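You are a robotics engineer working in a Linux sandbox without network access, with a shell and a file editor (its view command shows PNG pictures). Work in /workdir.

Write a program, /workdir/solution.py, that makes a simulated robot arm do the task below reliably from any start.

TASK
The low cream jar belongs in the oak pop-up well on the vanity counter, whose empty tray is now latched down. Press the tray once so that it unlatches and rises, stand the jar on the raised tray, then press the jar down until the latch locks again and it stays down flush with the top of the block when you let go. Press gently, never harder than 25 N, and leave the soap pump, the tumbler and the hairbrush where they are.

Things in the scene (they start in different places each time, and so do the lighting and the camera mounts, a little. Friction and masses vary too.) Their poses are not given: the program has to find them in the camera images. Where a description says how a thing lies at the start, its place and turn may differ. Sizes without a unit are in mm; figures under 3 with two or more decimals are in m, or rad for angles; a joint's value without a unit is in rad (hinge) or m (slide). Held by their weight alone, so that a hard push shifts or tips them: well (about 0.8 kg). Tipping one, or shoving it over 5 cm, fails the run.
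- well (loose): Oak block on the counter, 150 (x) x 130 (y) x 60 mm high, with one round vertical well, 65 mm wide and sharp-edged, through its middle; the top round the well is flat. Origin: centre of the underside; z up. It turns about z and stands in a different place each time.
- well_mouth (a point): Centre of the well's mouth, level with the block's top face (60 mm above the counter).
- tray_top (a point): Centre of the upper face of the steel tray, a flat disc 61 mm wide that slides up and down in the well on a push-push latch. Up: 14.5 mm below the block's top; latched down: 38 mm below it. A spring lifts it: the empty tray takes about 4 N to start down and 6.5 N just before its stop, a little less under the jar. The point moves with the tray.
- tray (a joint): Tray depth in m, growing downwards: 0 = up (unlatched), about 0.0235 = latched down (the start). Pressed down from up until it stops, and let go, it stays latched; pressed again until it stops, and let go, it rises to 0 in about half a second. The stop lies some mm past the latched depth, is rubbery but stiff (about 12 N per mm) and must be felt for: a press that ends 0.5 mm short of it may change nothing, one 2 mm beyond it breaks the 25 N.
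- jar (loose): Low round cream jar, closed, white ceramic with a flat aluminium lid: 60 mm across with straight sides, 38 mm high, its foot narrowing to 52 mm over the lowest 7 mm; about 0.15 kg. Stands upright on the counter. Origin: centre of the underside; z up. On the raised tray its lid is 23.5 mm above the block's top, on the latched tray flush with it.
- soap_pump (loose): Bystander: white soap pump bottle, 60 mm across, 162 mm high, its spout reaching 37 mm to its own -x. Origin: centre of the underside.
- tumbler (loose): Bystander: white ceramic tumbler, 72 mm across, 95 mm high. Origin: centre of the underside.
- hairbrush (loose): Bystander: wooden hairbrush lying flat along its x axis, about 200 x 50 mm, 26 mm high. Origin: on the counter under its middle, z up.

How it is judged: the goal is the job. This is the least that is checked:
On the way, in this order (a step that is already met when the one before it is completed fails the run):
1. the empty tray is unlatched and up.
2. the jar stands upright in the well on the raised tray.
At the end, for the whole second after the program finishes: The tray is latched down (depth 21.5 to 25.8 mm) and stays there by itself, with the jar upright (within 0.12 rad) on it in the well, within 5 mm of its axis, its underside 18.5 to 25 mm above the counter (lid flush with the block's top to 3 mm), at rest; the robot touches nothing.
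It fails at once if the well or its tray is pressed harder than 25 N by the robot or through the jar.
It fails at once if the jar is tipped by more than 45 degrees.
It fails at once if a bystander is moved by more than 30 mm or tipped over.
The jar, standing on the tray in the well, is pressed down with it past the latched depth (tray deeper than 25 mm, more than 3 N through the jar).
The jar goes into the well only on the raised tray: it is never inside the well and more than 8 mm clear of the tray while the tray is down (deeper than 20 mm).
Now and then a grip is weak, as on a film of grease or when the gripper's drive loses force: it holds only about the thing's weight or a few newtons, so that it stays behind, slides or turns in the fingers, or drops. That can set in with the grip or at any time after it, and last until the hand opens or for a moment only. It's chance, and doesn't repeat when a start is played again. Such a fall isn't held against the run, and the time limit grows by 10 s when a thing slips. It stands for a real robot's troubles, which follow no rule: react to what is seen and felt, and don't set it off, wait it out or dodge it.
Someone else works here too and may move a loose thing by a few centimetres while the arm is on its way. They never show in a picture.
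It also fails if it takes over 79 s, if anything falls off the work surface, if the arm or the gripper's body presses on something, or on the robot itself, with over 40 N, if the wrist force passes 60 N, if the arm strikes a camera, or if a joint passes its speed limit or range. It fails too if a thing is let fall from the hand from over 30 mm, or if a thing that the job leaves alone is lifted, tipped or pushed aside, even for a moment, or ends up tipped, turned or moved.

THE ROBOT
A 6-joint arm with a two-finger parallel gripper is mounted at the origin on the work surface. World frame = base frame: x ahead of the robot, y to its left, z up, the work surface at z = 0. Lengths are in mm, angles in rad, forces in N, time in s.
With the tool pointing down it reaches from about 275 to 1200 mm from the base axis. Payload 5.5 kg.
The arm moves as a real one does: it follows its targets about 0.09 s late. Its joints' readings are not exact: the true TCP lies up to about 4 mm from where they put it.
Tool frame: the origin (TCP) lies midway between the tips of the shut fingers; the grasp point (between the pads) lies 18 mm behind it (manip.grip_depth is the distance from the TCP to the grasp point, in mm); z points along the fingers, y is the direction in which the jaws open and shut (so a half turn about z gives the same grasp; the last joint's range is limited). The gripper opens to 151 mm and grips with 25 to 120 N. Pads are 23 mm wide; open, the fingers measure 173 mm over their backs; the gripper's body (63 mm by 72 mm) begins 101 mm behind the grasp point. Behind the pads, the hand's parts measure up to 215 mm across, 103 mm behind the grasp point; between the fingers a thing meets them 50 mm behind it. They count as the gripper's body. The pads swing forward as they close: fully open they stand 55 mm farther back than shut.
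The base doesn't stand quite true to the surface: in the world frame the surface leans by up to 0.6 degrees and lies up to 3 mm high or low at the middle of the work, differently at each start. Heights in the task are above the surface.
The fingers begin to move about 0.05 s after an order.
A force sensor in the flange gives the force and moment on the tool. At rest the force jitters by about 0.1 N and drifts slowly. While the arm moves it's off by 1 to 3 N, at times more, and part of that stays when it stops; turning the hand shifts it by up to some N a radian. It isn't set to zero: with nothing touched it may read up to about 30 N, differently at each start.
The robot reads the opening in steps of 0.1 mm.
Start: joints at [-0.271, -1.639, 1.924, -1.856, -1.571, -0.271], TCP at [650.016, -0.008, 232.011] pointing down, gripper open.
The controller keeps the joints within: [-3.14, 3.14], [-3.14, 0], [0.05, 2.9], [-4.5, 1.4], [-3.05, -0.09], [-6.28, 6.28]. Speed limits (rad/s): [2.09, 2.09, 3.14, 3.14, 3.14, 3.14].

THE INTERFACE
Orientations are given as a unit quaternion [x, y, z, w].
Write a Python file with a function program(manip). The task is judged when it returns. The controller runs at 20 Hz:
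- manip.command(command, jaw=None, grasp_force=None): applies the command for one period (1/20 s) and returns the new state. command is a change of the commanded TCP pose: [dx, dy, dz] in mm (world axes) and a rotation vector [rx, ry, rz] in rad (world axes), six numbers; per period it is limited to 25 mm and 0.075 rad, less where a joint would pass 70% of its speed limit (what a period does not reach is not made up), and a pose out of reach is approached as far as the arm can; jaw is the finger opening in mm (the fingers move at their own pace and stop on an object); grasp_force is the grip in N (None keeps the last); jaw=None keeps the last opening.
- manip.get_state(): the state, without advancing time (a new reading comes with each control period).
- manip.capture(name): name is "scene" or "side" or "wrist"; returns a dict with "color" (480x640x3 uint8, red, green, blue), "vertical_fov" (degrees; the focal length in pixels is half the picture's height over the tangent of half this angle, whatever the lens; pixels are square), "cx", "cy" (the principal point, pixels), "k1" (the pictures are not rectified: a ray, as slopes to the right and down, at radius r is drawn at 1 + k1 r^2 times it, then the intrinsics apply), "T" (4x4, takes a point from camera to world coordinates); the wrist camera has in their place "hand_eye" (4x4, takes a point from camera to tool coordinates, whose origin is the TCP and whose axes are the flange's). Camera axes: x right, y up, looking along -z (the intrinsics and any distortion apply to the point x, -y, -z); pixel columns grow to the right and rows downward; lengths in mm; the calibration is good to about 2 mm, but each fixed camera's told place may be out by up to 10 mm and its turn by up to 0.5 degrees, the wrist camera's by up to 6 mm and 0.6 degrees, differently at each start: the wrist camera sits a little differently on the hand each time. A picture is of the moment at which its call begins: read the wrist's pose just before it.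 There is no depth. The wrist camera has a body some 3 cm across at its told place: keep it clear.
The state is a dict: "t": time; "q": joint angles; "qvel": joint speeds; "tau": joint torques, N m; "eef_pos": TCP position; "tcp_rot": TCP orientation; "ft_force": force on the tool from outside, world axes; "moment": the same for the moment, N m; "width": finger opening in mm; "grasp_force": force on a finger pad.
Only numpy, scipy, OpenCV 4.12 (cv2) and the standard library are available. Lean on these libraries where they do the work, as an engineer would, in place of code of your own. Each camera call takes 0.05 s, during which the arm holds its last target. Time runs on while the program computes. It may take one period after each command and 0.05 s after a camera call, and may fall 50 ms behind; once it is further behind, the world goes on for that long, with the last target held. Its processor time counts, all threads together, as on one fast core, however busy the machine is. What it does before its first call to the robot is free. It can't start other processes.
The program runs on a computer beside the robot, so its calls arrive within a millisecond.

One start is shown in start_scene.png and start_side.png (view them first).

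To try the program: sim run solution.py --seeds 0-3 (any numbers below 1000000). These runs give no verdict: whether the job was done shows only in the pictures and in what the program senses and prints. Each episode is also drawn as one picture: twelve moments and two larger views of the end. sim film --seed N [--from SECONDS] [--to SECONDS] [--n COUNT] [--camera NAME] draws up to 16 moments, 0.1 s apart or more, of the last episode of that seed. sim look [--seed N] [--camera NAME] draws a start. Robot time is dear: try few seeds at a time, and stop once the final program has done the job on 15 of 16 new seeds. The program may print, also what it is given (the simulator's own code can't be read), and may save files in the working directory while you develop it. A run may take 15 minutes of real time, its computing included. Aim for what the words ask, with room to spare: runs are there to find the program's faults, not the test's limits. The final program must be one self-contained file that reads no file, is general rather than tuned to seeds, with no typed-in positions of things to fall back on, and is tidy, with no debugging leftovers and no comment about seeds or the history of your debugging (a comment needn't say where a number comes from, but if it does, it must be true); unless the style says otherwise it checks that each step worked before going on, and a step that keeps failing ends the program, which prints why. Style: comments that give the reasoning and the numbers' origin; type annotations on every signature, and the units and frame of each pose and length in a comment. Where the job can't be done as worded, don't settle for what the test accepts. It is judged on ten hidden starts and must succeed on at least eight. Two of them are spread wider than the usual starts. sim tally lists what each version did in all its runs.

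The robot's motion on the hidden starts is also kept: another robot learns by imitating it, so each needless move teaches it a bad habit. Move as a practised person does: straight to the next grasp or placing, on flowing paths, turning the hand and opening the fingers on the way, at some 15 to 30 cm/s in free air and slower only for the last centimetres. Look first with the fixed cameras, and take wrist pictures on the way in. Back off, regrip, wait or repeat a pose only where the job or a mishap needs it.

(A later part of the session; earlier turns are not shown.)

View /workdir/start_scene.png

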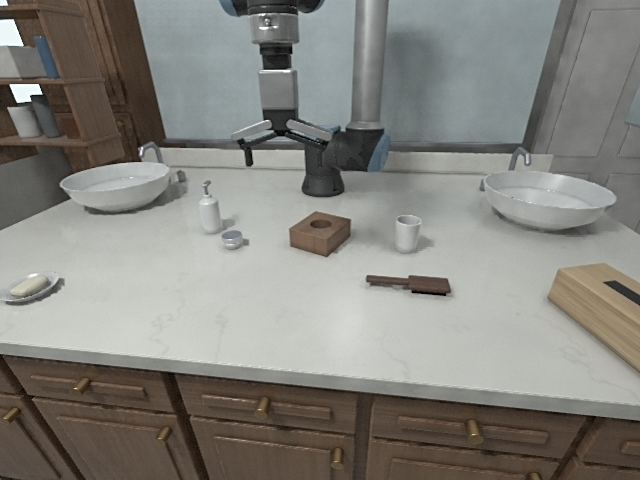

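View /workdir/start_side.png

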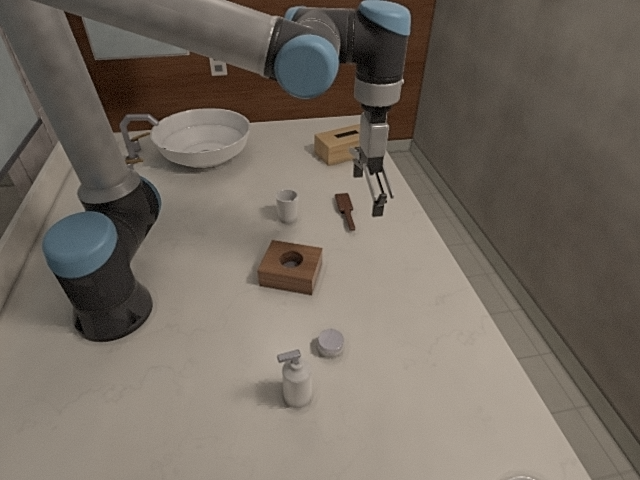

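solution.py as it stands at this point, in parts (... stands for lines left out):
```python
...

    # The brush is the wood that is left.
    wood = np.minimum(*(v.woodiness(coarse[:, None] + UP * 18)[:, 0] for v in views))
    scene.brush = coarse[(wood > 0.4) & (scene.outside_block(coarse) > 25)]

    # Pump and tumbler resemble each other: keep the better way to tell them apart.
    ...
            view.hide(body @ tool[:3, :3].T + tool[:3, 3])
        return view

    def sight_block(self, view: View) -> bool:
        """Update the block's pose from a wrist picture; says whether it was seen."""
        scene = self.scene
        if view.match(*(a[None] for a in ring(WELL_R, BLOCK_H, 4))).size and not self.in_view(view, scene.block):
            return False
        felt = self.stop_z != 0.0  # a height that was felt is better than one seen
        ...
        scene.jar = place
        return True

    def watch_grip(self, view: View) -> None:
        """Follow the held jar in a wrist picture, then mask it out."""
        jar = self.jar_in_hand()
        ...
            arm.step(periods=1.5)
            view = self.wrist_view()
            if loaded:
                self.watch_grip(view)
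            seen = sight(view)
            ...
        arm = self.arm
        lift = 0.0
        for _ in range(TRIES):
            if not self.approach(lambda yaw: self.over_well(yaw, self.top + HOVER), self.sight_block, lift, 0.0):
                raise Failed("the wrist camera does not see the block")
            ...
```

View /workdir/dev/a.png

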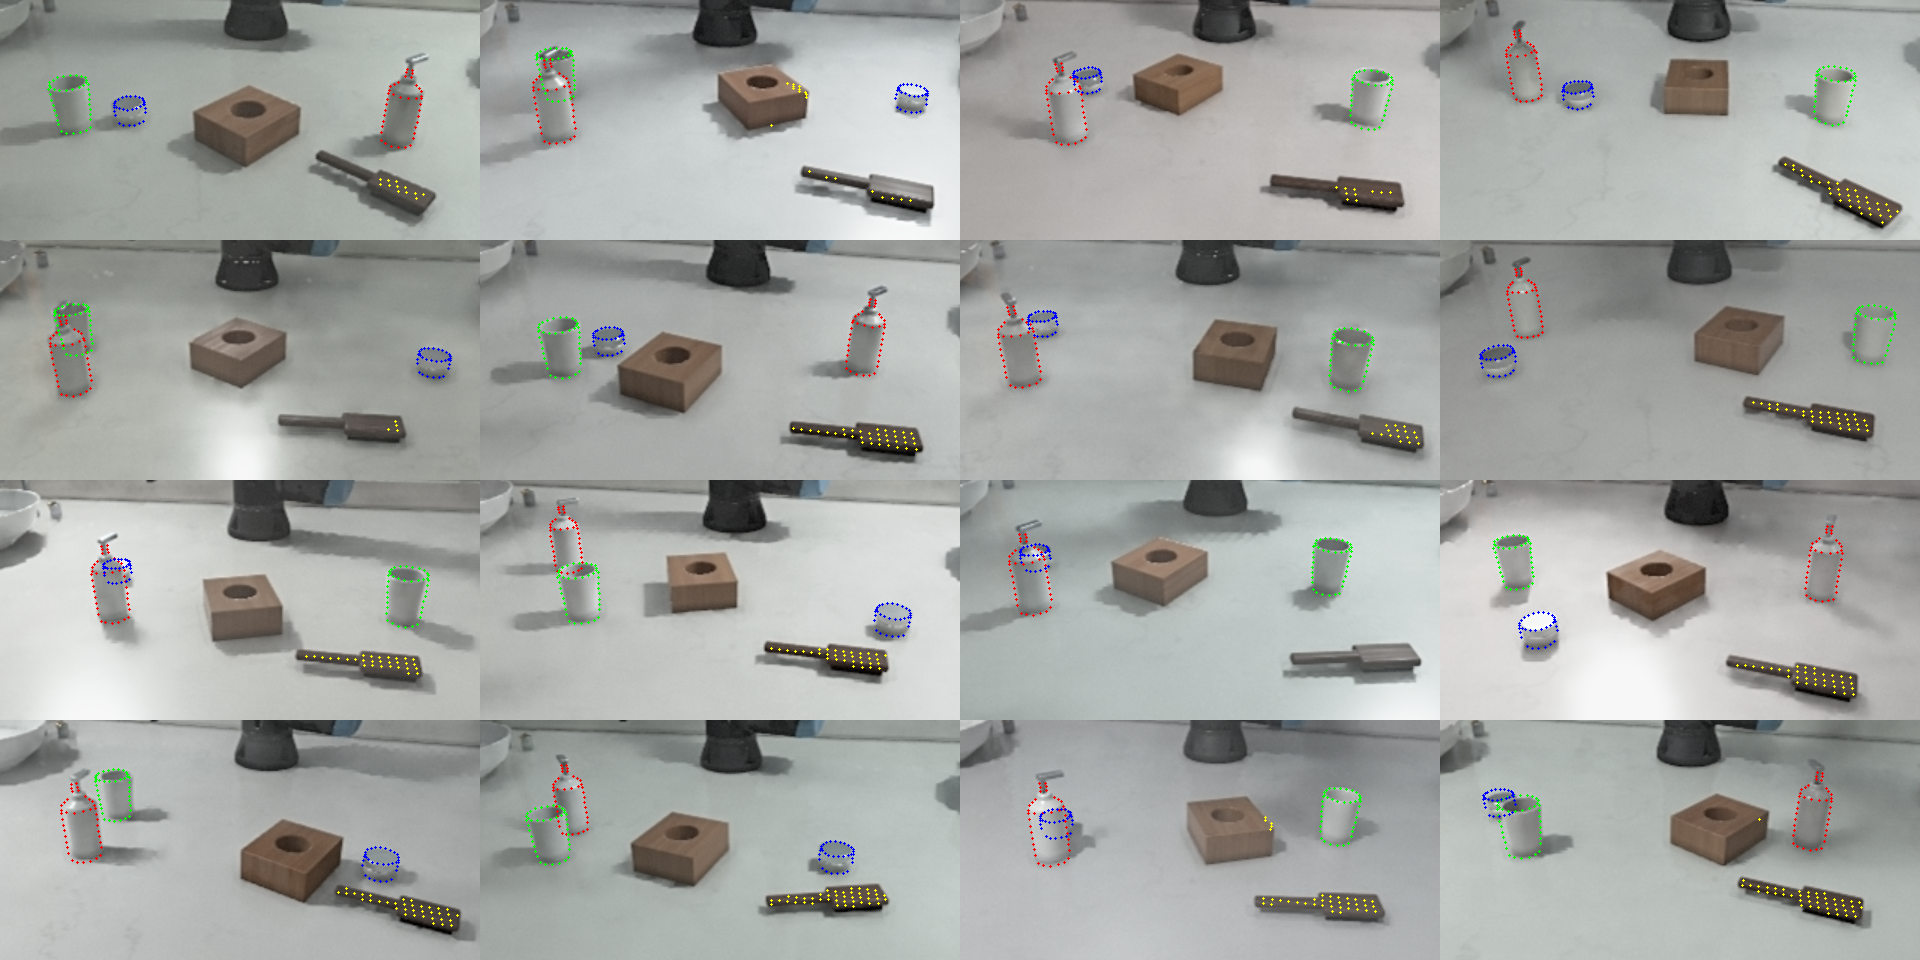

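```bash
cd /workdir; python3 - <<'E'
s=open('solution.py').read()
s=s.replace("if view.match(*(a[None] for a in ring(WELL_R, BLOCK_H, 4))).size and not self.in_view(view, scene.block):","if not self.in_view(view, scene.block):")
s=s.replace("(wood > 0.4)","(wood > 0.18)")
open('solution.py','w').write(s)
E
cat > dev/hook.py <<'E'

import pickle as _pk, time as _tm
np.set_printoptions(precision=1,suppress=True,linewidth=200)
_L={'log':[],'pics':[]}
class _Proxy:
    def __init__(s,m): s.m=m; s.grip_depth=m.grip_depth
    def get_state(s): return s.m.get_state()
    def command(s,c,j=None,f=None):
        j=_meddle(s,j); st=s.m.command(c,j,f); _L['log'].append({**st,'c':c,'jaw':j}); return st
    def capture(s,n):
        st=s.m.get_state(); c=s.m.capture(n); _L['pics'].append((n,st,c)); return c
def _meddle(s,j): return j
def _wrap(name):
    f=getattr(Job,name)
    def g(self,*a,**k):
        _L['job']=self; t=_tm.process_time(); t0=self.arm.state['t']
        try: r=f(self,*a,**k)
        except Exception as e: print('%.2f'%self.arm.state['t'],name,'raised',repr(e)); raise
        x={'sight_block':lambda:self.scene.block*[1,1,1,57.3],'sight_jar':lambda:self.scene.jar,'watch_grip':lambda:self.held,'pick':lambda:self.held,'place':lambda:(self.arm.z-self.top),'unlatch':lambda:(self.top,self.mount[:3,3])}.get(name,lambda:'')()
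        if name.startswith(('sight','watch')): print('  %.2f'%t0,name,r,x,'tcp',self.arm.state['eef_pos'],_L.pop('sup',''),'%dms'%(1e3*(_tm.process_time()-t)))
        else: print('%.2f-%.2f'%(t0,self.arm.state['t']),name,r if r is None or isinstance(r,bool) else np.array(r),x,'yaw %.0f'%np.degrees(self.arm.sent[3]))
        return r
    setattr(Job,name,g)
for _n in 'sight_block sight_jar watch_grip approach press tray_follows unlatch latch pick place let_go recover refind_jar'.split():
    if hasattr(Job,_n): _wrap(_n)
_fit=View.fit
def _f(self,*a):
    r=_fit(self,*a); _L['sup']=_L.get('sup','')[-30:]+' s%.2f/%.1f'%(r[1],r[0][2]); return r
View.fit=_f
_prog=program
def program(manip):
    try: _prog(_Proxy(manip))
    finally:
        j=_L.pop('job',None)
        if j: _L['mount']=j.mount; _L['scene']=dict(vars(j.scene))
        n='%.4f'%_L['pics'][0][2]['T'][0,3]; print('id',n)
        _pk.dump(_L,open('/workdir/data/r%s.pkl'%n,'wb'))
E
cat > dev/go.sh <<'E'
cd /workdir; cat solution.py dev/hook.py $2 > dev/dbg.py; sim run dev/dbg.py --seeds $1 > dev/out.log 2>&1
python3 - <<'P'
import re,os
t=open('/workdir/dev/out.log').read()
for s,n in re.findall(r'seed (\d+): .*?id ([\d.]+)',t,re.S):
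    if os.path.exists(f'/workdir/data/r{n}.pkl'): os.rename(f'/workdir/data/r{n}.pkl',f'/workdir/data/run{s}.pkl')
P
cat dev/out.log
E
bash dev/go.sh 0-1
```

```text
seed 0: ran (8.47 s, 0.62 s of it while the program computed)
  peaks (forces smoothed over 0.04 s; joint_speed as a share of its limit): {'wrist_N': 13.55, 'joint_speed': 0.29}
  printed:
      1.07 sight_block True [585.4  75.2  -3.  146.6] tcp [631.1  18.4 224.1] s0.99/0.0 s0.98/0.0 s0.74/-3.6 s0.87/-3.0 10ms
      1.48 sight_block True [586.4  73.5  -2.8 146.5] tcp [582.6  73.  125.1]  s0.90/-2.8 8ms
    0.00-1.57 approach True  yaw 0
    1.77-3.62 press [22.5 17. ]  yaw 0
    3.62-4.22 tray_follows True  yaw 0
    0.00-4.22 unlatch None (np.float64(60.54525264932279), array([  85.9,  -21.2, -223.3])) yaw 0
      4.53 sight_jar False [ 553.5 -169.     0. ] tcp [586.2  73.5  52.5]  0ms
      4.92 sight_jar False [ 553.5 -169.     0. ] tcp [582.   39.2  86.3]  0ms
      5.33 sight_jar True [ 565.8 -168.8    0. ] tcp [567.9 -64.8  81.1]  s0.88/28.7 12ms
      5.78 sight_jar True [ 565.9 -168.6    0. ] tcp [ 564.1 -160.4   65. ]  s0.82/29.0 11ms
    4.22-5.88 approach True  yaw -45
    4.22-6.67 pick None [  0.7  -0.4 -16.4] yaw -45
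      7.03 watch_grip None [  0.7  -0.4 -16.4] tcp [ 565.6 -165.7   41.7]  s1.00/28.6 s0.87/27.9 3ms
      7.03 sight_block False [586.4  73.5   0.5 146.5] tcp [ 565.6 -165.7   41.7]  0ms
    7.17 approach raised Slipped('the jar has left the fingers')
    7.17 place raised Slipped('the jar has left the fingers')
    stopped: the jar has left the fingers
    id 1348.1731
seed 1: ran (15.47 s, 0.67 s of it while the program computed)
  peaks (forces smoothed over 0.04 s; joint_speed as a share of its limit): {'wrist_N': 15.55, 'joint_speed': 0.36}
  printed:
      1.12 sight_block False [458.5 128.6  -0.   30.5] tcp [635.3   9.8 231.9]  s0.96/-0.0 s0.96/-0.0 s0.79/-3.4 0ms
      1.52 sight_block True [447.6 133.4  -4.4  30.4] tcp [556.   63.4 214.7]  s0.85/-4.4 11ms
      1.97 sight_block True [448.9 133.   -4.5  30.6] tcp [460.3 125.5 115.8]  s0.68/-4.5 12ms
    0.00-2.07 approach True  yaw -0
    2.07-3.92 press [20.9 15.3]  yaw -0
    3.92-4.52 tray_follows True  yaw -0
    0.00-4.52 unlatch None (np.float64(58.911456550523816), array([  85. ,  -15.5, -223.6])) yaw -0
      4.82 sight_jar False [404.  435.5   0. ] tcp [448.7 133.   50.9]  0ms
      5.22 sight_jar False [404.  435.5   0. ] tcp [445.  160.9  84.6]  0ms
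      5.62 sight_jar False [404.  435.5   0. ] tcp [431.2 254.2  82.6]  0ms
      6.02 sight_jar False [404.  435.5   0. ] tcp [414.8 364.1  72.9]  s0.36/28.8 12ms
      6.42 sight_jar True [391.4 447.1   0. ] tcp [404.8 430.1  62.7]  s1.00/28.8 11ms
      6.67 sight_jar True [391.  447.2   0. ] tcp [396.9 442.   60.1]  s0.98/28.9 11ms
    4.52-6.77 approach True  yaw -0
    4.52-7.57 pick None [  0.7  -0.4 -16.3] yaw -0
      7.92 watch_grip None [  0.7  -0.4 -16.3] tcp [390.9 444.9  41.6]  s0.95/28.5 s0.95/27.8 7ms
      7.92 sight_block False [448.9 133.   -1.1  30.6] tcp [390.9 444.9  41.6]  0ms
      8.32 watch_grip None [  0.7  -0.4 -16.3] tcp [401.4 392.2  97.3]  s0.71/28.9 4ms
      8.32 sight_block False [448.9 133.   -1.1  30.6] tcp [401.4 392.2  97.3]  0ms
      8.72 watch_grip None [  0.7  -0.4 -16.3] tcp [420.2 287.3  97.1]  s0.86/29.8 4ms
      8.72 sight_block False [448.9 133.   -1.1  30.6] tcp [420.2 287.3  97.1]  0ms
      9.12 watch_grip None [  0.7  -0.4 -16.3] tcp [438.9 184.1  97.1]  s0.95/29.3 4ms
      9.12 sight_block True [449.2 132.5  -1.1  30.7] tcp [438.9 184.1  97.1]  s0.73/-1.1 7ms
      9.42 watch_grip None [  0.7  -0.4 -16.3] tcp [447.  139.9  97.1]  s1.00/29.2 4ms
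      9.42 sight_block True [449.2 132.6  -1.1  30.7] tcp [447.  139.9  97.1]  s0.68/-1.1 11ms
    7.57-9.52 approach True  yaw -0
    7.57-10.32 place None 4.213761497416073 yaw -0
    10.32-11.22 let_go None  yaw -0
    11.22-13.02 press [79.6 53.4]  yaw -0
    13.02-13.62 tray_follows False  yaw -0
    11.22-14.17 latch None  yaw -0
    done: the jar is latched down in the well
    id 1356.3109
seed 0 drawn, picture: /workdir/pics/film_33_0.png
seed 1 drawn, picture: /workdir/pics/film_33_1.png
2 run
```

View /workdir/pics/film_33_1.png

```bash
cd /workdir; cat > dev/show.py <<'E'
import pickle,cv2,numpy as np,sys
np.set_printoptions(precision=1,suppress=True,linewidth=200)
L=pickle.load(open(f'/workdir/data/run{sys.argv[1]}.pkl','rb')); a,b=map(float,sys.argv[2:4])
for s in L['log']:
    if a<=s['t']<=b: print('%.2f'%s['t'],s['eef_pos'],np.array(s['c'][:3]),s['ft_force']-L['log'][0]['ft_force'],'w %.1f g %.1f'%(s['width'],s['grasp_force']))
ims=[cv2.putText(c['color'][:,:,::-1].copy(),'%.2f'%st['t'],(5,25),0,.8,(0,0,255),2) for n,st,c in L['pics'] if a<=st['t']<=b][:9]
while len(ims)%3 or not ims: ims.append(np.zeros((480,640,3),np.uint8))
cv2.imwrite('/workdir/dev/a.png',np.vstack([np.hstack(ims[r:r+3]) for r in range(0,len(ims),3)]))
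E
python3 dev/show.py 0 6.1 8; python3 dev/show.py 1 6.5 14.2; sim film --seed 0 --from 6.3 --to 8 --n 12
```

View /workdir/dev/a.png

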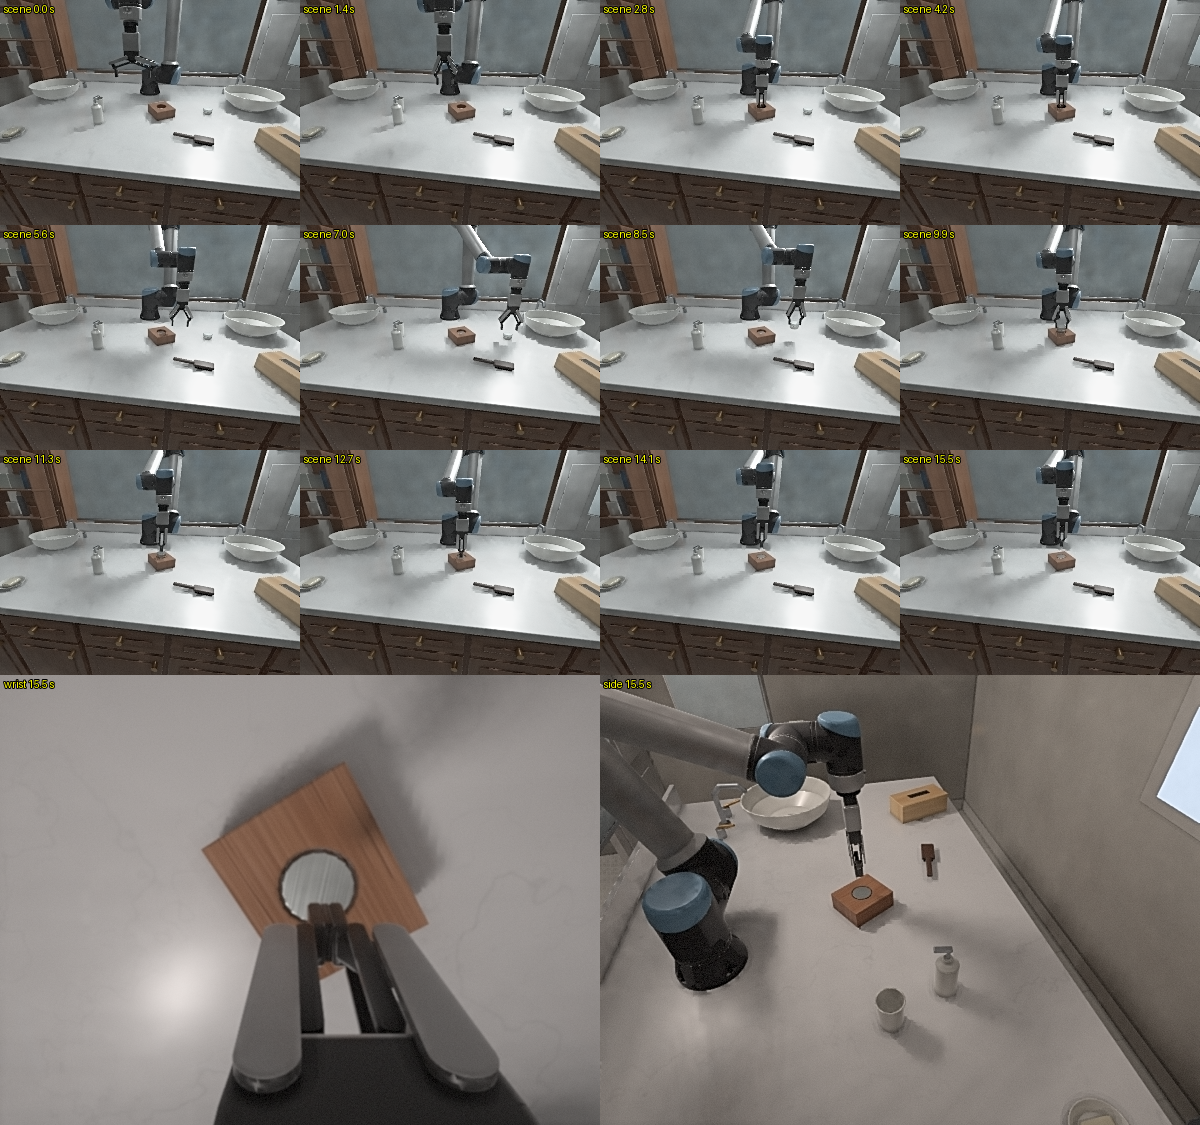

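```text
6.12 [ 566.2 -168.8   49.7] [ 0.   0.  -6.3] [ 4.2 -2.3  1.1] w 85.9 g 0.0
6.17 [ 566.2 -168.8   44. ] [ 0.   0.  -6.5] [ 3.9 -2.7  1.6] w 85.9 g 0.0
6.22 [ 566.1 -168.7   37.8] [ 0.   0.  -6.1] [ 3.7 -3.4  0.3] w 85.9 g 0.0
6.28 [ 566.  -168.7   31.5] [ 0.   0.  -5.2] [ 3.7 -2.5 -0.1] w 85.9 g 0.0
6.33 [ 565.9 -168.6   25.8] [ 0.   0.  -3.8] [ 3.8 -3.   0.2] w 85.9 g 0.0
6.38 [ 565.7 -168.5   21.2] [ 0.   0.  -2.1] [ 4.7 -2.6 -1.2] w 85.9 g 0.0
6.42 [ 565.6 -168.5   18. ] [ 0.   0.  -0.4] [ 3.7 -2.6 -1.5] w 85.9 g 0.0
6.47 [ 565.6 -168.4   16.5] [0. 0. 0.] [ 4.  -2.1 -0.3] w 85.9 g 0.0
6.53 [ 565.7 -168.5   16. ] [0. 0. 0.] [ 4.1 -2.6 -0.3] w 79.7 g 0.0
6.58 [ 565.8 -168.5   16. ] [0. 0. 0.] [ 4.2 -2.5 -0. ] w 71.6 g 0.0
6.62 [ 565.8 -168.6   16. ] [0. 0. 0.] [ 4.  -2.4  0.2] w 63.6 g 0.0
6.67 [ 566.2 -168.8   16.4] [0. 0. 0.] [ 6.7 -3.7  8.2] w 57.8 g 42.1
6.78 [ 566.4 -168.9   16.6] [0.  0.  1.5] [ 5.1 -2.9  1.2] w 57.6 g 42.7
6.83 [ 565.9 -168.6   17.1] [0.  0.  4.4] [ 4.4 -2.4 -3.7] w 57.6 g 42.6
6.88 [ 565.5 -168.4   19.6] [0.  0.  6.9] [ 4.3 -2.5 -3.9] w 57.6 g 40.5
6.92 [ 565.3 -168.1   24.6] [0.1 1.  9. ] [ 3.6 -2.6 -3.7] w 57.6 g 40.5
6.97 [ 565.4 -167.6   32.1] [ 0.2  2.7 10.4] [ 4.2 -3.6 -3.2] w 58.2 g 26.9
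7.03 [ 565.6 -165.7   41.7] [ 0.6  7.2 16.6] [ 4.3 -6.2 -5.2] w 58.2 g 24.1
7.12 [ 567.3 -158.6   63.1] [ 0.9 10.7 15.4] [ 4.5 -6.8 -1.7] w 58.2 g 11.7
7.17 [ 567.2 -152.1   72.2] [0.7 8.9 8.4] [ 3.1 -3.1 -0.6] w 47.6 g 0.0
6.52 [403.9 434.9  61.2] [-2.4  2.4 -0.7] [ 0.8 -0.7  0. ] w 85.9 g 0.0
6.57 [402.7 436.6  60.7] [-3.4  3.1 -0.3] [ 1.  -0.2 -0. ] w 85.9 g 0.0
6.62 [400.2 439.   60.3] [-3.6  3.3 -0.1] [ 0.4 -0.1 -0.4] w 85.9 g 0.0
6.67 [396.9 442.   60.1] [-3.2  2.9 -0. ] [-0.4 -0.2  0.4] w 85.9 g 0.0
6.77 [392.  446.4  60. ] [-0.3  0.2  0. ] [-0.8  0.4  0.2] w 85.9 g 0.0
6.82 [391.4 447.   59.9] [-0.1  0.1 -1. ] [-0.2  0.5 -0. ] w 85.9 g 0.0
6.87 [391.2 447.2  59.5] [-0.   0.  -2.8] [0.1 0.5 0.9] w 85.9 g 0.0
6.92 [391.2 447.4  57.8] [ 0.   0.  -4.4] [-0.7  0.6  1.2] w 85.9 g 0.0
6.97 [391.3 447.5  54.5] [ 0.   0.  -5.6] [-0.6  0.6  2. ] w 85.9 g 0.0
7.02 [391.3 447.5  49.7] [ 0.   0.  -6.3] [-0.2  0.1  1. ] w 85.9 g 0.0
7.07 [391.3 447.4  44. ] [ 0.   0.  -6.5] [-0.1 -0.2  0.8] w 85.9 g 0.0
7.12 [391.2 447.4  37.8] [ 0.   0.  -6.1] [-1.   1.4  0.8] w 85.9 g 0.0
7.17 [391.1 447.3  31.5] [ 0.   0.  -5.2] [-0.6  1.1 -0.5] w 85.9 g 0.0
7.22 [391.  447.2  25.8] [ 0.   0.  -3.8] [-0.1  0.7 -0.9] w 85.9 g 0.0
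7.27 [390.9 447.1  21.3] [ 0.   0.  -2.1] [-0.2 -0.3 -1. ] w 85.9 g 0.0
7.32 [390.8 447.1  18. ] [ 0.   0.  -0.4] [-0.5 -0.1 -0.8] w 85.9 g 0.0
7.37 [390.7 447.   16.5] [0. 0. 0.] [-0.6  0.1 -0.2] w 85.9 g 0.0
7.42 [390.8 447.1  16. ] [0. 0. 0.] [-0.5  0.1 -0.2] w 79.7 g 0.0
7.47 [390.9 447.2  16. ] [0. 0. 0.] [-0.3  0.1  0.3] w 71.6 g 0.0
7.52 [391.  447.2  16. ] [0. 0. 0.] [-0.6  0.3  0.3] w 63.6 g 0.0
7.57 [391.3 447.3  16.3] [0. 0. 0.] [ 2.2  2.2 11.6] w 57.5 g 41.5
7.67 [391.5 447.5  16.6] [0.  0.  1.5] [0.8 1.  1.8] w 57.5 g 42.6
7.72 [391.  447.2  17.1] [0.  0.  4.4] [-0.3  0.3 -3.6] w 57.5 g 42.7
7.77 [390.6 446.9  19.5] [ 0.  -0.   6.9] [-0.4 -0.2 -4.1] w 57.5 g 41.8
7.82 [390.5 446.7  24.6] [ 0.1 -0.8  9. ] [-1.2  0.7 -3.4] w 57.5 g 41.8
7.87 [390.6 446.3  32.1] [ 0.4 -2.1 10.3] [-1.   1.3 -4.4] w 57.5 g 41.8
7.92 [390.9 444.9  41.6] [ 1.  -5.5 16.4] [-1.5  2.  -5.3] w 57.6 g 39.6
8.02 [392.9 439.7  62.8] [ 1.5 -8.2 15.1] [ 0.1  4.8 -3. ] w 57.9 g 30.4
8.07 [393.1 434.5  71.7] [ 1.3 -6.9  8.1] [-2.4  2.8 -3.3] w 57.1 g 49.7
8.12 [394.5 428.1  81.6] [ 1.5 -8.   5.8] [-0.4  1.8  0. ] w 57.1 g 49.7
8.17 [396.2 420.8  89.4] [ 1.7 -9.1  3.1] [-0.2  1.1  0. ] w 57.1 g 49.7
8.22 [397.9 412.4  94.4] [  1.8 -10.    0.5] [-0.4  2.3 -1. ] w 57.1 g 49.7
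8.27 [399.5 402.9  96.7] [  2.  -10.9   0. ] [-1.1  1.5 -0.9] w 57.1 g 49.7
8.32 [401.4 392.2  97.3] [  3.2 -17.8   0. ] [-2.   4.3 -1.7] w 57.1 g 49.7
8.42 [405.  369.8  97.1] [  3.5 -19.3   0. ] [-1.9  5.9 -1.8] w 57.1 g 49.8
8.47 [407.3 358.   97.2] [  2.5 -13.5   0. ] [-0.   1.8 -2.4] w 57.1 g 49.8
8.52 [409.9 344.   97.2] [  2.5 -13.8   0. ] [-1.2  0.8 -2.1] w 57.1 g 49.8
8.57 [412.4 330.   97.1] [  2.6 -14.1   0. ] [-0.5  0.9 -2.8] w 57.1 g 49.8
8.62 [414.9 316.   97.1] [  2.6 -14.2   0. ] [-0.2  1.7 -3.1] w 57.1 g 49.8
8.67 [417.5 301.8  97.1] [  2.6 -14.3   0. ] [-1.2  1.1 -2.5] w 57.1 g 49.8
8.72 [420.2 287.3  97.1] [  3.9 -21.2   0. ] [-1.6  4.1 -2.8] w 57.1 g 49.8
8.82 [425.1 260.1  97.1] [  3.7 -20.6   0. ] [-1.8  4.9 -2.3] w 57.1 g 49.8
8.87 [427.4 247.2  97.1] [  2.4 -13.2   0. ] [-0.9  0.3 -2.2] w 57.1 g 49.8
8.92 [430.1 232.8  97.1] [  2.3 -12.6   0. ] [-1.5  0.2 -2.6] w 57.1 g 49.8
8.97 [432.6 219.5  97.2] [  2.2 -12.    0. ] [-0.5 -0.7 -2.3] w 57.1 g 49.8
9.02 [434.8 207.   97.1] [  2.  -11.2   0. ] [-0.7 -0.8 -2.9] w 57.1 g 49.8
9.07 [436.9 195.3  97.1] [  1.9 -10.4   0. ] [-0.2 -0.2 -2.3] w 57.1 g 49.8
9.12 [438.9 184.1  97.1] [  2.5 -13.8   0. ] [-1.   2.  -1.7] w 57.1 g 49.8
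9.22 [442.3 165.6  97.1] [  2.1 -11.5  -0. ] [-0.6  3.  -1.5] w 57.1 g 49.8
9.27 [443.6 158.2  97.1] [ 1.2 -6.3 -0. ] [-0.2  0.5 -2.5] w 57.1 g 49.8
9.32 [445.  150.7  97.1] [ 1.  -5.1 -0. ] [-0.  -0.5 -2.3] w 57.1 g 49.8
9.37 [446.1 144.6  97.1] [ 0.7 -3.9 -0. ] [-0.1 -1.2 -2.1] w 57.1 g 49.8
9.42 [447.  139.9  97.1] [ 0.7 -3.4 -0. ] [-0.4  0.2 -2.3] w 57.1 g 49.8
9.52 [448.  134.3  97.1] [ 0.2 -0.7 -0. ] [-0.3  0.1 -1.9] w 57.1 g 49.8
9.57 [448.2 133.5  97. ] [ 0.  -0.  -1.4] [-0.2  0.3 -1.2] w 57.1 g 49.8
9.62 [448.4 133.1  96.3] [ 0.   0.  -3.8] [-0.6  0.7 -0.1] w 57.1 g 49.8
9.67 [448.7 133.   93.9] [ 0.   0.  -4.9] [ 0.1  0.3 -0.4] w 57.1 g 49.8
9.72 [448.7 133.   90. ] [ 0.   0.  -5.9] [-0.2  0.3 -0.4] w 57.1 g 49.8
9.77 [448.6 133.   84.9] [ 0.   0.  -3.8] [-0.2  0.2 -1.5] w 57.1 g 49.8
9.82 [448.3 133.1  80.1] [ 0.   0.  -1.7] [ 0.3  0.2 -2.8] w 57.1 g 49.8
9.87 [448.  133.1  76.9] [ 0.   0.  -1.5] [-0.2  0.2 -2.8] w 57.1 g 49.8
9.92 [448.1 133.1  75. ] [ 0.   0.  -1.5] [-0.6  0.3 -2.2] w 57.1 g 49.8
9.97 [448.2 133.1  73.4] [ 0.   0.  -1.5] [-0.5  0.2 -2.3] w 57.1 g 49.8
10.02 [448.3 133.1  72. ] [ 0.   0.  -1.5] [-0.3  0.6 -2. ] w 57.1 g 49.8
10.07 [448.3 133.1  70.5] [ 0.   0.  -1.5] [ 0.1  0.5 -1.8] w 57.1 g 49.8
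10.12 [448.3 133.1  69. ] [ 0.   0.  -1.5] [-0.2  0.2 -1.6] w 57.1 g 49.8
10.17 [448.3 133.1  67.5] [ 0.   0.  -1.5] [-0.2  0.5 -1.1] w 57.1 g 49.8
10.22 [448.3 133.1  66. ] [ 0.   0.  -1.5] [ 0.1 -0.  -1.7] w 57.1 g 49.8
10.27 [448.3 133.1  64.5] [ 0.   0.  -1.5] [ 0.1  0.1 -1.5] w 57.1 g 49.8
10.32 [448.4 133.1  63.1] [ 0.   0.  -1.5] [-0.8  0.1  2.3] w 57.1 g 50.1
10.37 [448.5 133.1  61.8] [0. 0. 0.] [-0.8  0.3  1.7] w 57.1 g 50.1
10.42 [448.4 133.1  61. ] [0. 0. 0.] [-0.3  0.5 -0.1] w 63.5 g 0.0
10.47 [448.4 133.1  60.7] [0. 0. 0.] [-0.2  0.4  0.4] w 71.4 g 0.0
10.52 [448.4 133.1  60.8] [ 0.  -0.   1.5] [-0.   0.2 -0. ] w 75.8 g 0.0
10.57 [448.3 133.1  61.6] [ 0.1 -0.1  4.2] [-0.2  0.4 -1.7] w 75.9 g 0.0
10.62 [448.2 133.   64.1] [ 0.1 -0.1  6.1] [ 0.3  0.3 -2.3] w 75.9 g 0.0
10.67 [448.2 133.   68.8] [ 0.1 -0.1  7. ] [-0.8  0.4 -1.5] w 75.9 g 0.0
10.72 [448.5 132.9  75. ] [ 0.1 -0.1  6.7] [-0.7 -0.  -0.4] w 75.9 g 0.0
10.77 [448.8 132.8  81.7] [ 0.1 -0.1  5.2] [-0.9  0.7 -0.1] w 75.9 g 0.0
10.82 [449.2 132.7  87.7] [ 0.1 -0.   2.7] [-0.9  1.1  1. ] w 75.9 g 0.0
10.87 [449.5 132.6  92. ] [ 0.  -0.   0.3] [-0.8  0.5  1.5] w 69.6 g 0.0
10.92 [449.7 132.6  94. ] [0. 0. 0.] [0.  0.5 0.6] w 61.6 g 0.0
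10.97 [449.6 132.6  94.6] [0. 0. 0.] [-0.3  0.4 -0.2] w 53.8 g 0.0
11.02 [449.4 132.6  94.6] [0. 0. 0.] [-0.2  0.4 -0.5] w 45.8 g 0.0
11.07 [449.3 132.6  94.5] [0. 0. 0.] [-0.2  0.5 -0.6] w 37.8 g 0.0
11.12 [449.2 132.6  94.5] [0. 0. 0.] [-0.1  0.4 -0.6] w 29.7 g 0.0
11.17 [449.2 132.6  94.4] [0. 0. 0.] [ 0.1  0.2 -0.6] w 21.7 g 0.0
11.22 [449.2 132.6  94.4] [0. 0. 0.] [-0.   0.5 -0.3] w 13.7 g 0.0
11.27 [449.2 132.6  94.4] [ 0.   0.  -0.2] [-0.2  0.4 -0.6] w 5.7 g 0.0
11.32 [449.2 132.6  94.3] [ 0.   0.  -0.6] [-0.1  0.6 -0.1] w 0.3 g 0.0
11.37 [449.3 132.6  93.9] [ 0.  0. -1.] [0.1 0.5 0.1] w 0.0 g 0.0
11.42 [449.3 132.6  93.2] [ 0.   0.  -1.3] [-0.   0.4 -0. ] w 0.0 g 0.0
11.47 [449.3 132.6  92.1] [ 0.   0.  -1.7] [0.2 0.2 0.1] w 0.0 g 0.0
11.52 [449.3 132.6  90.7] [ 0.  0. -2.] [ 0.  -0.   0.4] w 0.0 g 0.0
11.57 [449.3 132.6  88.9] [ 0.   0.  -2.2] [-0.3  0.2  0.1] w 0.0 g 0.0
11.62 [449.3 132.6  86.8] [ 0.   0.  -2.4] [-0.9  0.2  0.2] w 0.0 g 0.0
11.67 [449.3 132.6  84.6] [ 0.   0.  -2.6] [-0.7 -0.3  0.1] w -0.0 g 0.0
11.72 [449.3 132.6  82.1] [ 0.   0.  -2.7] [-1.1 -0.8  1.6] w 0.0 g 0.4
11.77 [449.3 132.6  79.6] [ 0.   0.  -2.7] [-1.2  0.4  3.2] w 0.0 g 1.3
11.82 [449.3 132.6  76.9] [ 0.   0.  -2.7] [-1.4  0.4  3.7] w 0.0 g 1.7
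11.87 [449.3 132.6  74.2] [ 0.   0.  -2.7] [-2.   0.2  4.5] w 0.0 g 2.0
11.92 [449.4 132.6  71.5] [ 0.   0.  -2.6] [-1.9  0.5  4.9] w 0.0 g 2.2
11.97 [449.4 132.6  68.9] [ 0.   0.  -2.4] [-1.4 -0.3  5.3] w 0.0 g 2.5
12.02 [449.4 132.6  66.5] [ 0.   0.  -2.2] [-1.2 -0.2  5.5] w 0.0 g 2.7
12.07 [449.4 132.6  64.2] [ 0.   0.  -1.9] [-1.9  0.1  5.8] w 0.0 g 2.9
12.12 [449.4 132.6  62.1] [ 0.   0.  -1.6] [-2.   0.5  5.9] w 0.0 g 3.0
12.17 [449.4 132.6  60.4] [ 0.   0.  -1.2] [-2.3  0.5  6.2] w 0.0 g 3.3
12.22 [449.4 132.6  59. ] [ 0.   0.  -0.9] [-1.1  0.6  5.2] w 0.0 g 2.5
12.27 [449.4 132.6  57.8] [ 0.   0.  -0.7] [-1.   0.7  4.3] w 0.0 g 2.2
12.32 [449.4 132.6  56.9] [ 0.   0.  -0.4] [-0.9  0.3  4.1] w 0.0 g 1.9
12.37 [449.4 132.6  56.3] [ 0.   0.  -0.2] [-0.8  0.4  3.7] w 0.0 g 1.8
12.42 [449.4 132.6  56. ] [ 0.   0.  -0.2] [-1.5  0.1  5.2] w 0.0 g 2.3
12.47 [449.4 132.6  55.7] [ 0.   0.  -0.2] [-1.7  0.5  5.3] w 0.0 g 2.3
12.52 [449.4 132.6  55.4] [ 0.   0.  -0.2] [-1.9  0.6  5.5] w 0.0 g 2.3
12.57 [449.4 132.6  55.2] [ 0.   0.  -0.2] [-1.7  0.4  5.3] w 0.0 g 2.3
12.62 [449.4 132.6  54.9] [ 0.   0.  -0.2] [-1.7  0.5  5.5] w 0.0 g 2.3
12.67 [449.4 132.6  54.7] [ 0.   0.  -0.2] [-1.9  0.6  5.5] w 0.0 g 2.3
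12.72 [449.4 132.6  54.4] [ 0.   0.  -0.2] [-2.1  0.5  5.6] w 0.0 g 2.3
12.77 [449.4 132.6  54.2] [ 0.   0.  -0.2] [-2.2  0.4  5.5] w 0.0 g 2.3
12.82 [449.4 132.6  53.9] [ 0.   0.  -0.2] [-1.8  0.7  5.8] w 0.0 g 2.6
12.87 [449.4 132.6  53.7] [ 0.   0.  -0.2] [-2.4  0.8  7.2] w 0.0 g 3.4
12.92 [449.5 132.6  53.5] [ 0.   0.  -0.2] [-3.1  1.   9.3] w 0.0 g 4.3
12.97 [449.6 132.6  53.4] [ 0.   0.  -0.2] [-3.1  1.1 10.8] w 0.0 g 5.1
13.02 [449.7 132.6  53.2] [0. 0. 0.] [-3.4  0.8 12.2] w 0.0 g 5.9
13.07 [449.8 132.6  53.2] [0. 0. 1.] [-3.1  0.9 11.6] w 0.0 g 5.7
13.12 [449.6 132.6  53.6] [0. 0. 1.] [-2.2  0.6  6.8] w 0.0 g 3.3
13.17 [449.5 132.6  54.3] [0. 0. 1.] [-0.7  0.5  4.1] w 0.0 g 1.9
13.22 [449.5 132.6  55.2] [0. 0. 1.] [-0.2 -0.   4.1] w 0.0 g 1.8
13.27 [449.5 132.6  56.2] [0. 0. 1.] [-0.2  0.8  3.6] w 0.0 g 1.8
13.32 [449.5 132.6  57.2] [0. 0. 1.] [-0.4  0.7  3.8] w 0.0 g 1.9
13.37 [449.5 132.6  58.2] [0. 0. 1.] [-0.   0.5  3.6] w 0.0 g 1.7
13.42 [449.5 132.6  59.2] [0. 0. 1.] [0.5 0.4 0.7] w 0.0 g 0.3
13.47 [449.3 132.6  60. ] [0. 0. 1.] [-0.2  0.2 -0. ] w 0.0 g 0.0
13.52 [449.2 132.6  61. ] [0. 0. 1.] [-0.2  0.6 -0.2] w 0.0 g 0.0
13.57 [449.2 132.6  61.9] [0. 0. 1.] [-0.1  0.2 -0.2] w 0.0 g 0.0
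13.62 [449.2 132.6  62.9] [0. 0. 1.] [-0.4  0.2 -0.6] w 0.0 g 0.0
13.67 [449.2 132.6  63.9] [0.  0.  1.5] [ 0.2  0.4 -0.6] w -0.0 g 0.0
13.72 [449.1 132.6  65.3] [0.  0.  4.3] [-0.6  0.2 -2.1] w 0.0 g 0.0
13.77 [448.9 132.6  68.1] [0.  0.  6.8] [ 0.3  0.2 -2.6] w 0.0 g 0.0
13.82 [448.7 132.6  73.1] [0.  0.  8.6] [ 0.4 -0.4 -2.9] w 0.0 g 0.0
13.87 [448.8 132.6  80.4] [0.  0.  9.6] [ 0.2  0.3 -2. ] w 0.0 g 0.0
13.92 [448.9 132.6  89.1] [0.  0.  9.7] [-0.5  0.3 -0.7] w 0.0 g 0.0
13.97 [449.1 132.6  98.7] [0. 0. 9.] [-0.6  0.9 -0.2] w 0.0 g 0.0
14.02 [449.3 132.6 108. ] [0.  0.  7.4] [-0.2 -0.3 -0.1] w 0.0 g 0.0
14.07 [449.5 132.6 116.4] [0.  0.  5.1] [-0.5 -0.3  1.4] w 0.0 g 0.0
14.12 [449.6 132.6 122.9] [0.  0.  2.3] [0.1 0.2 1.4] w 0.0 g 0.0
14.17 [449.7 132.6 127. ] [0.  0.  0.1] [0.2 0.3 2.6] w 0.0 g 0.0
picture: /workdir/pics/part_0_0.png
```

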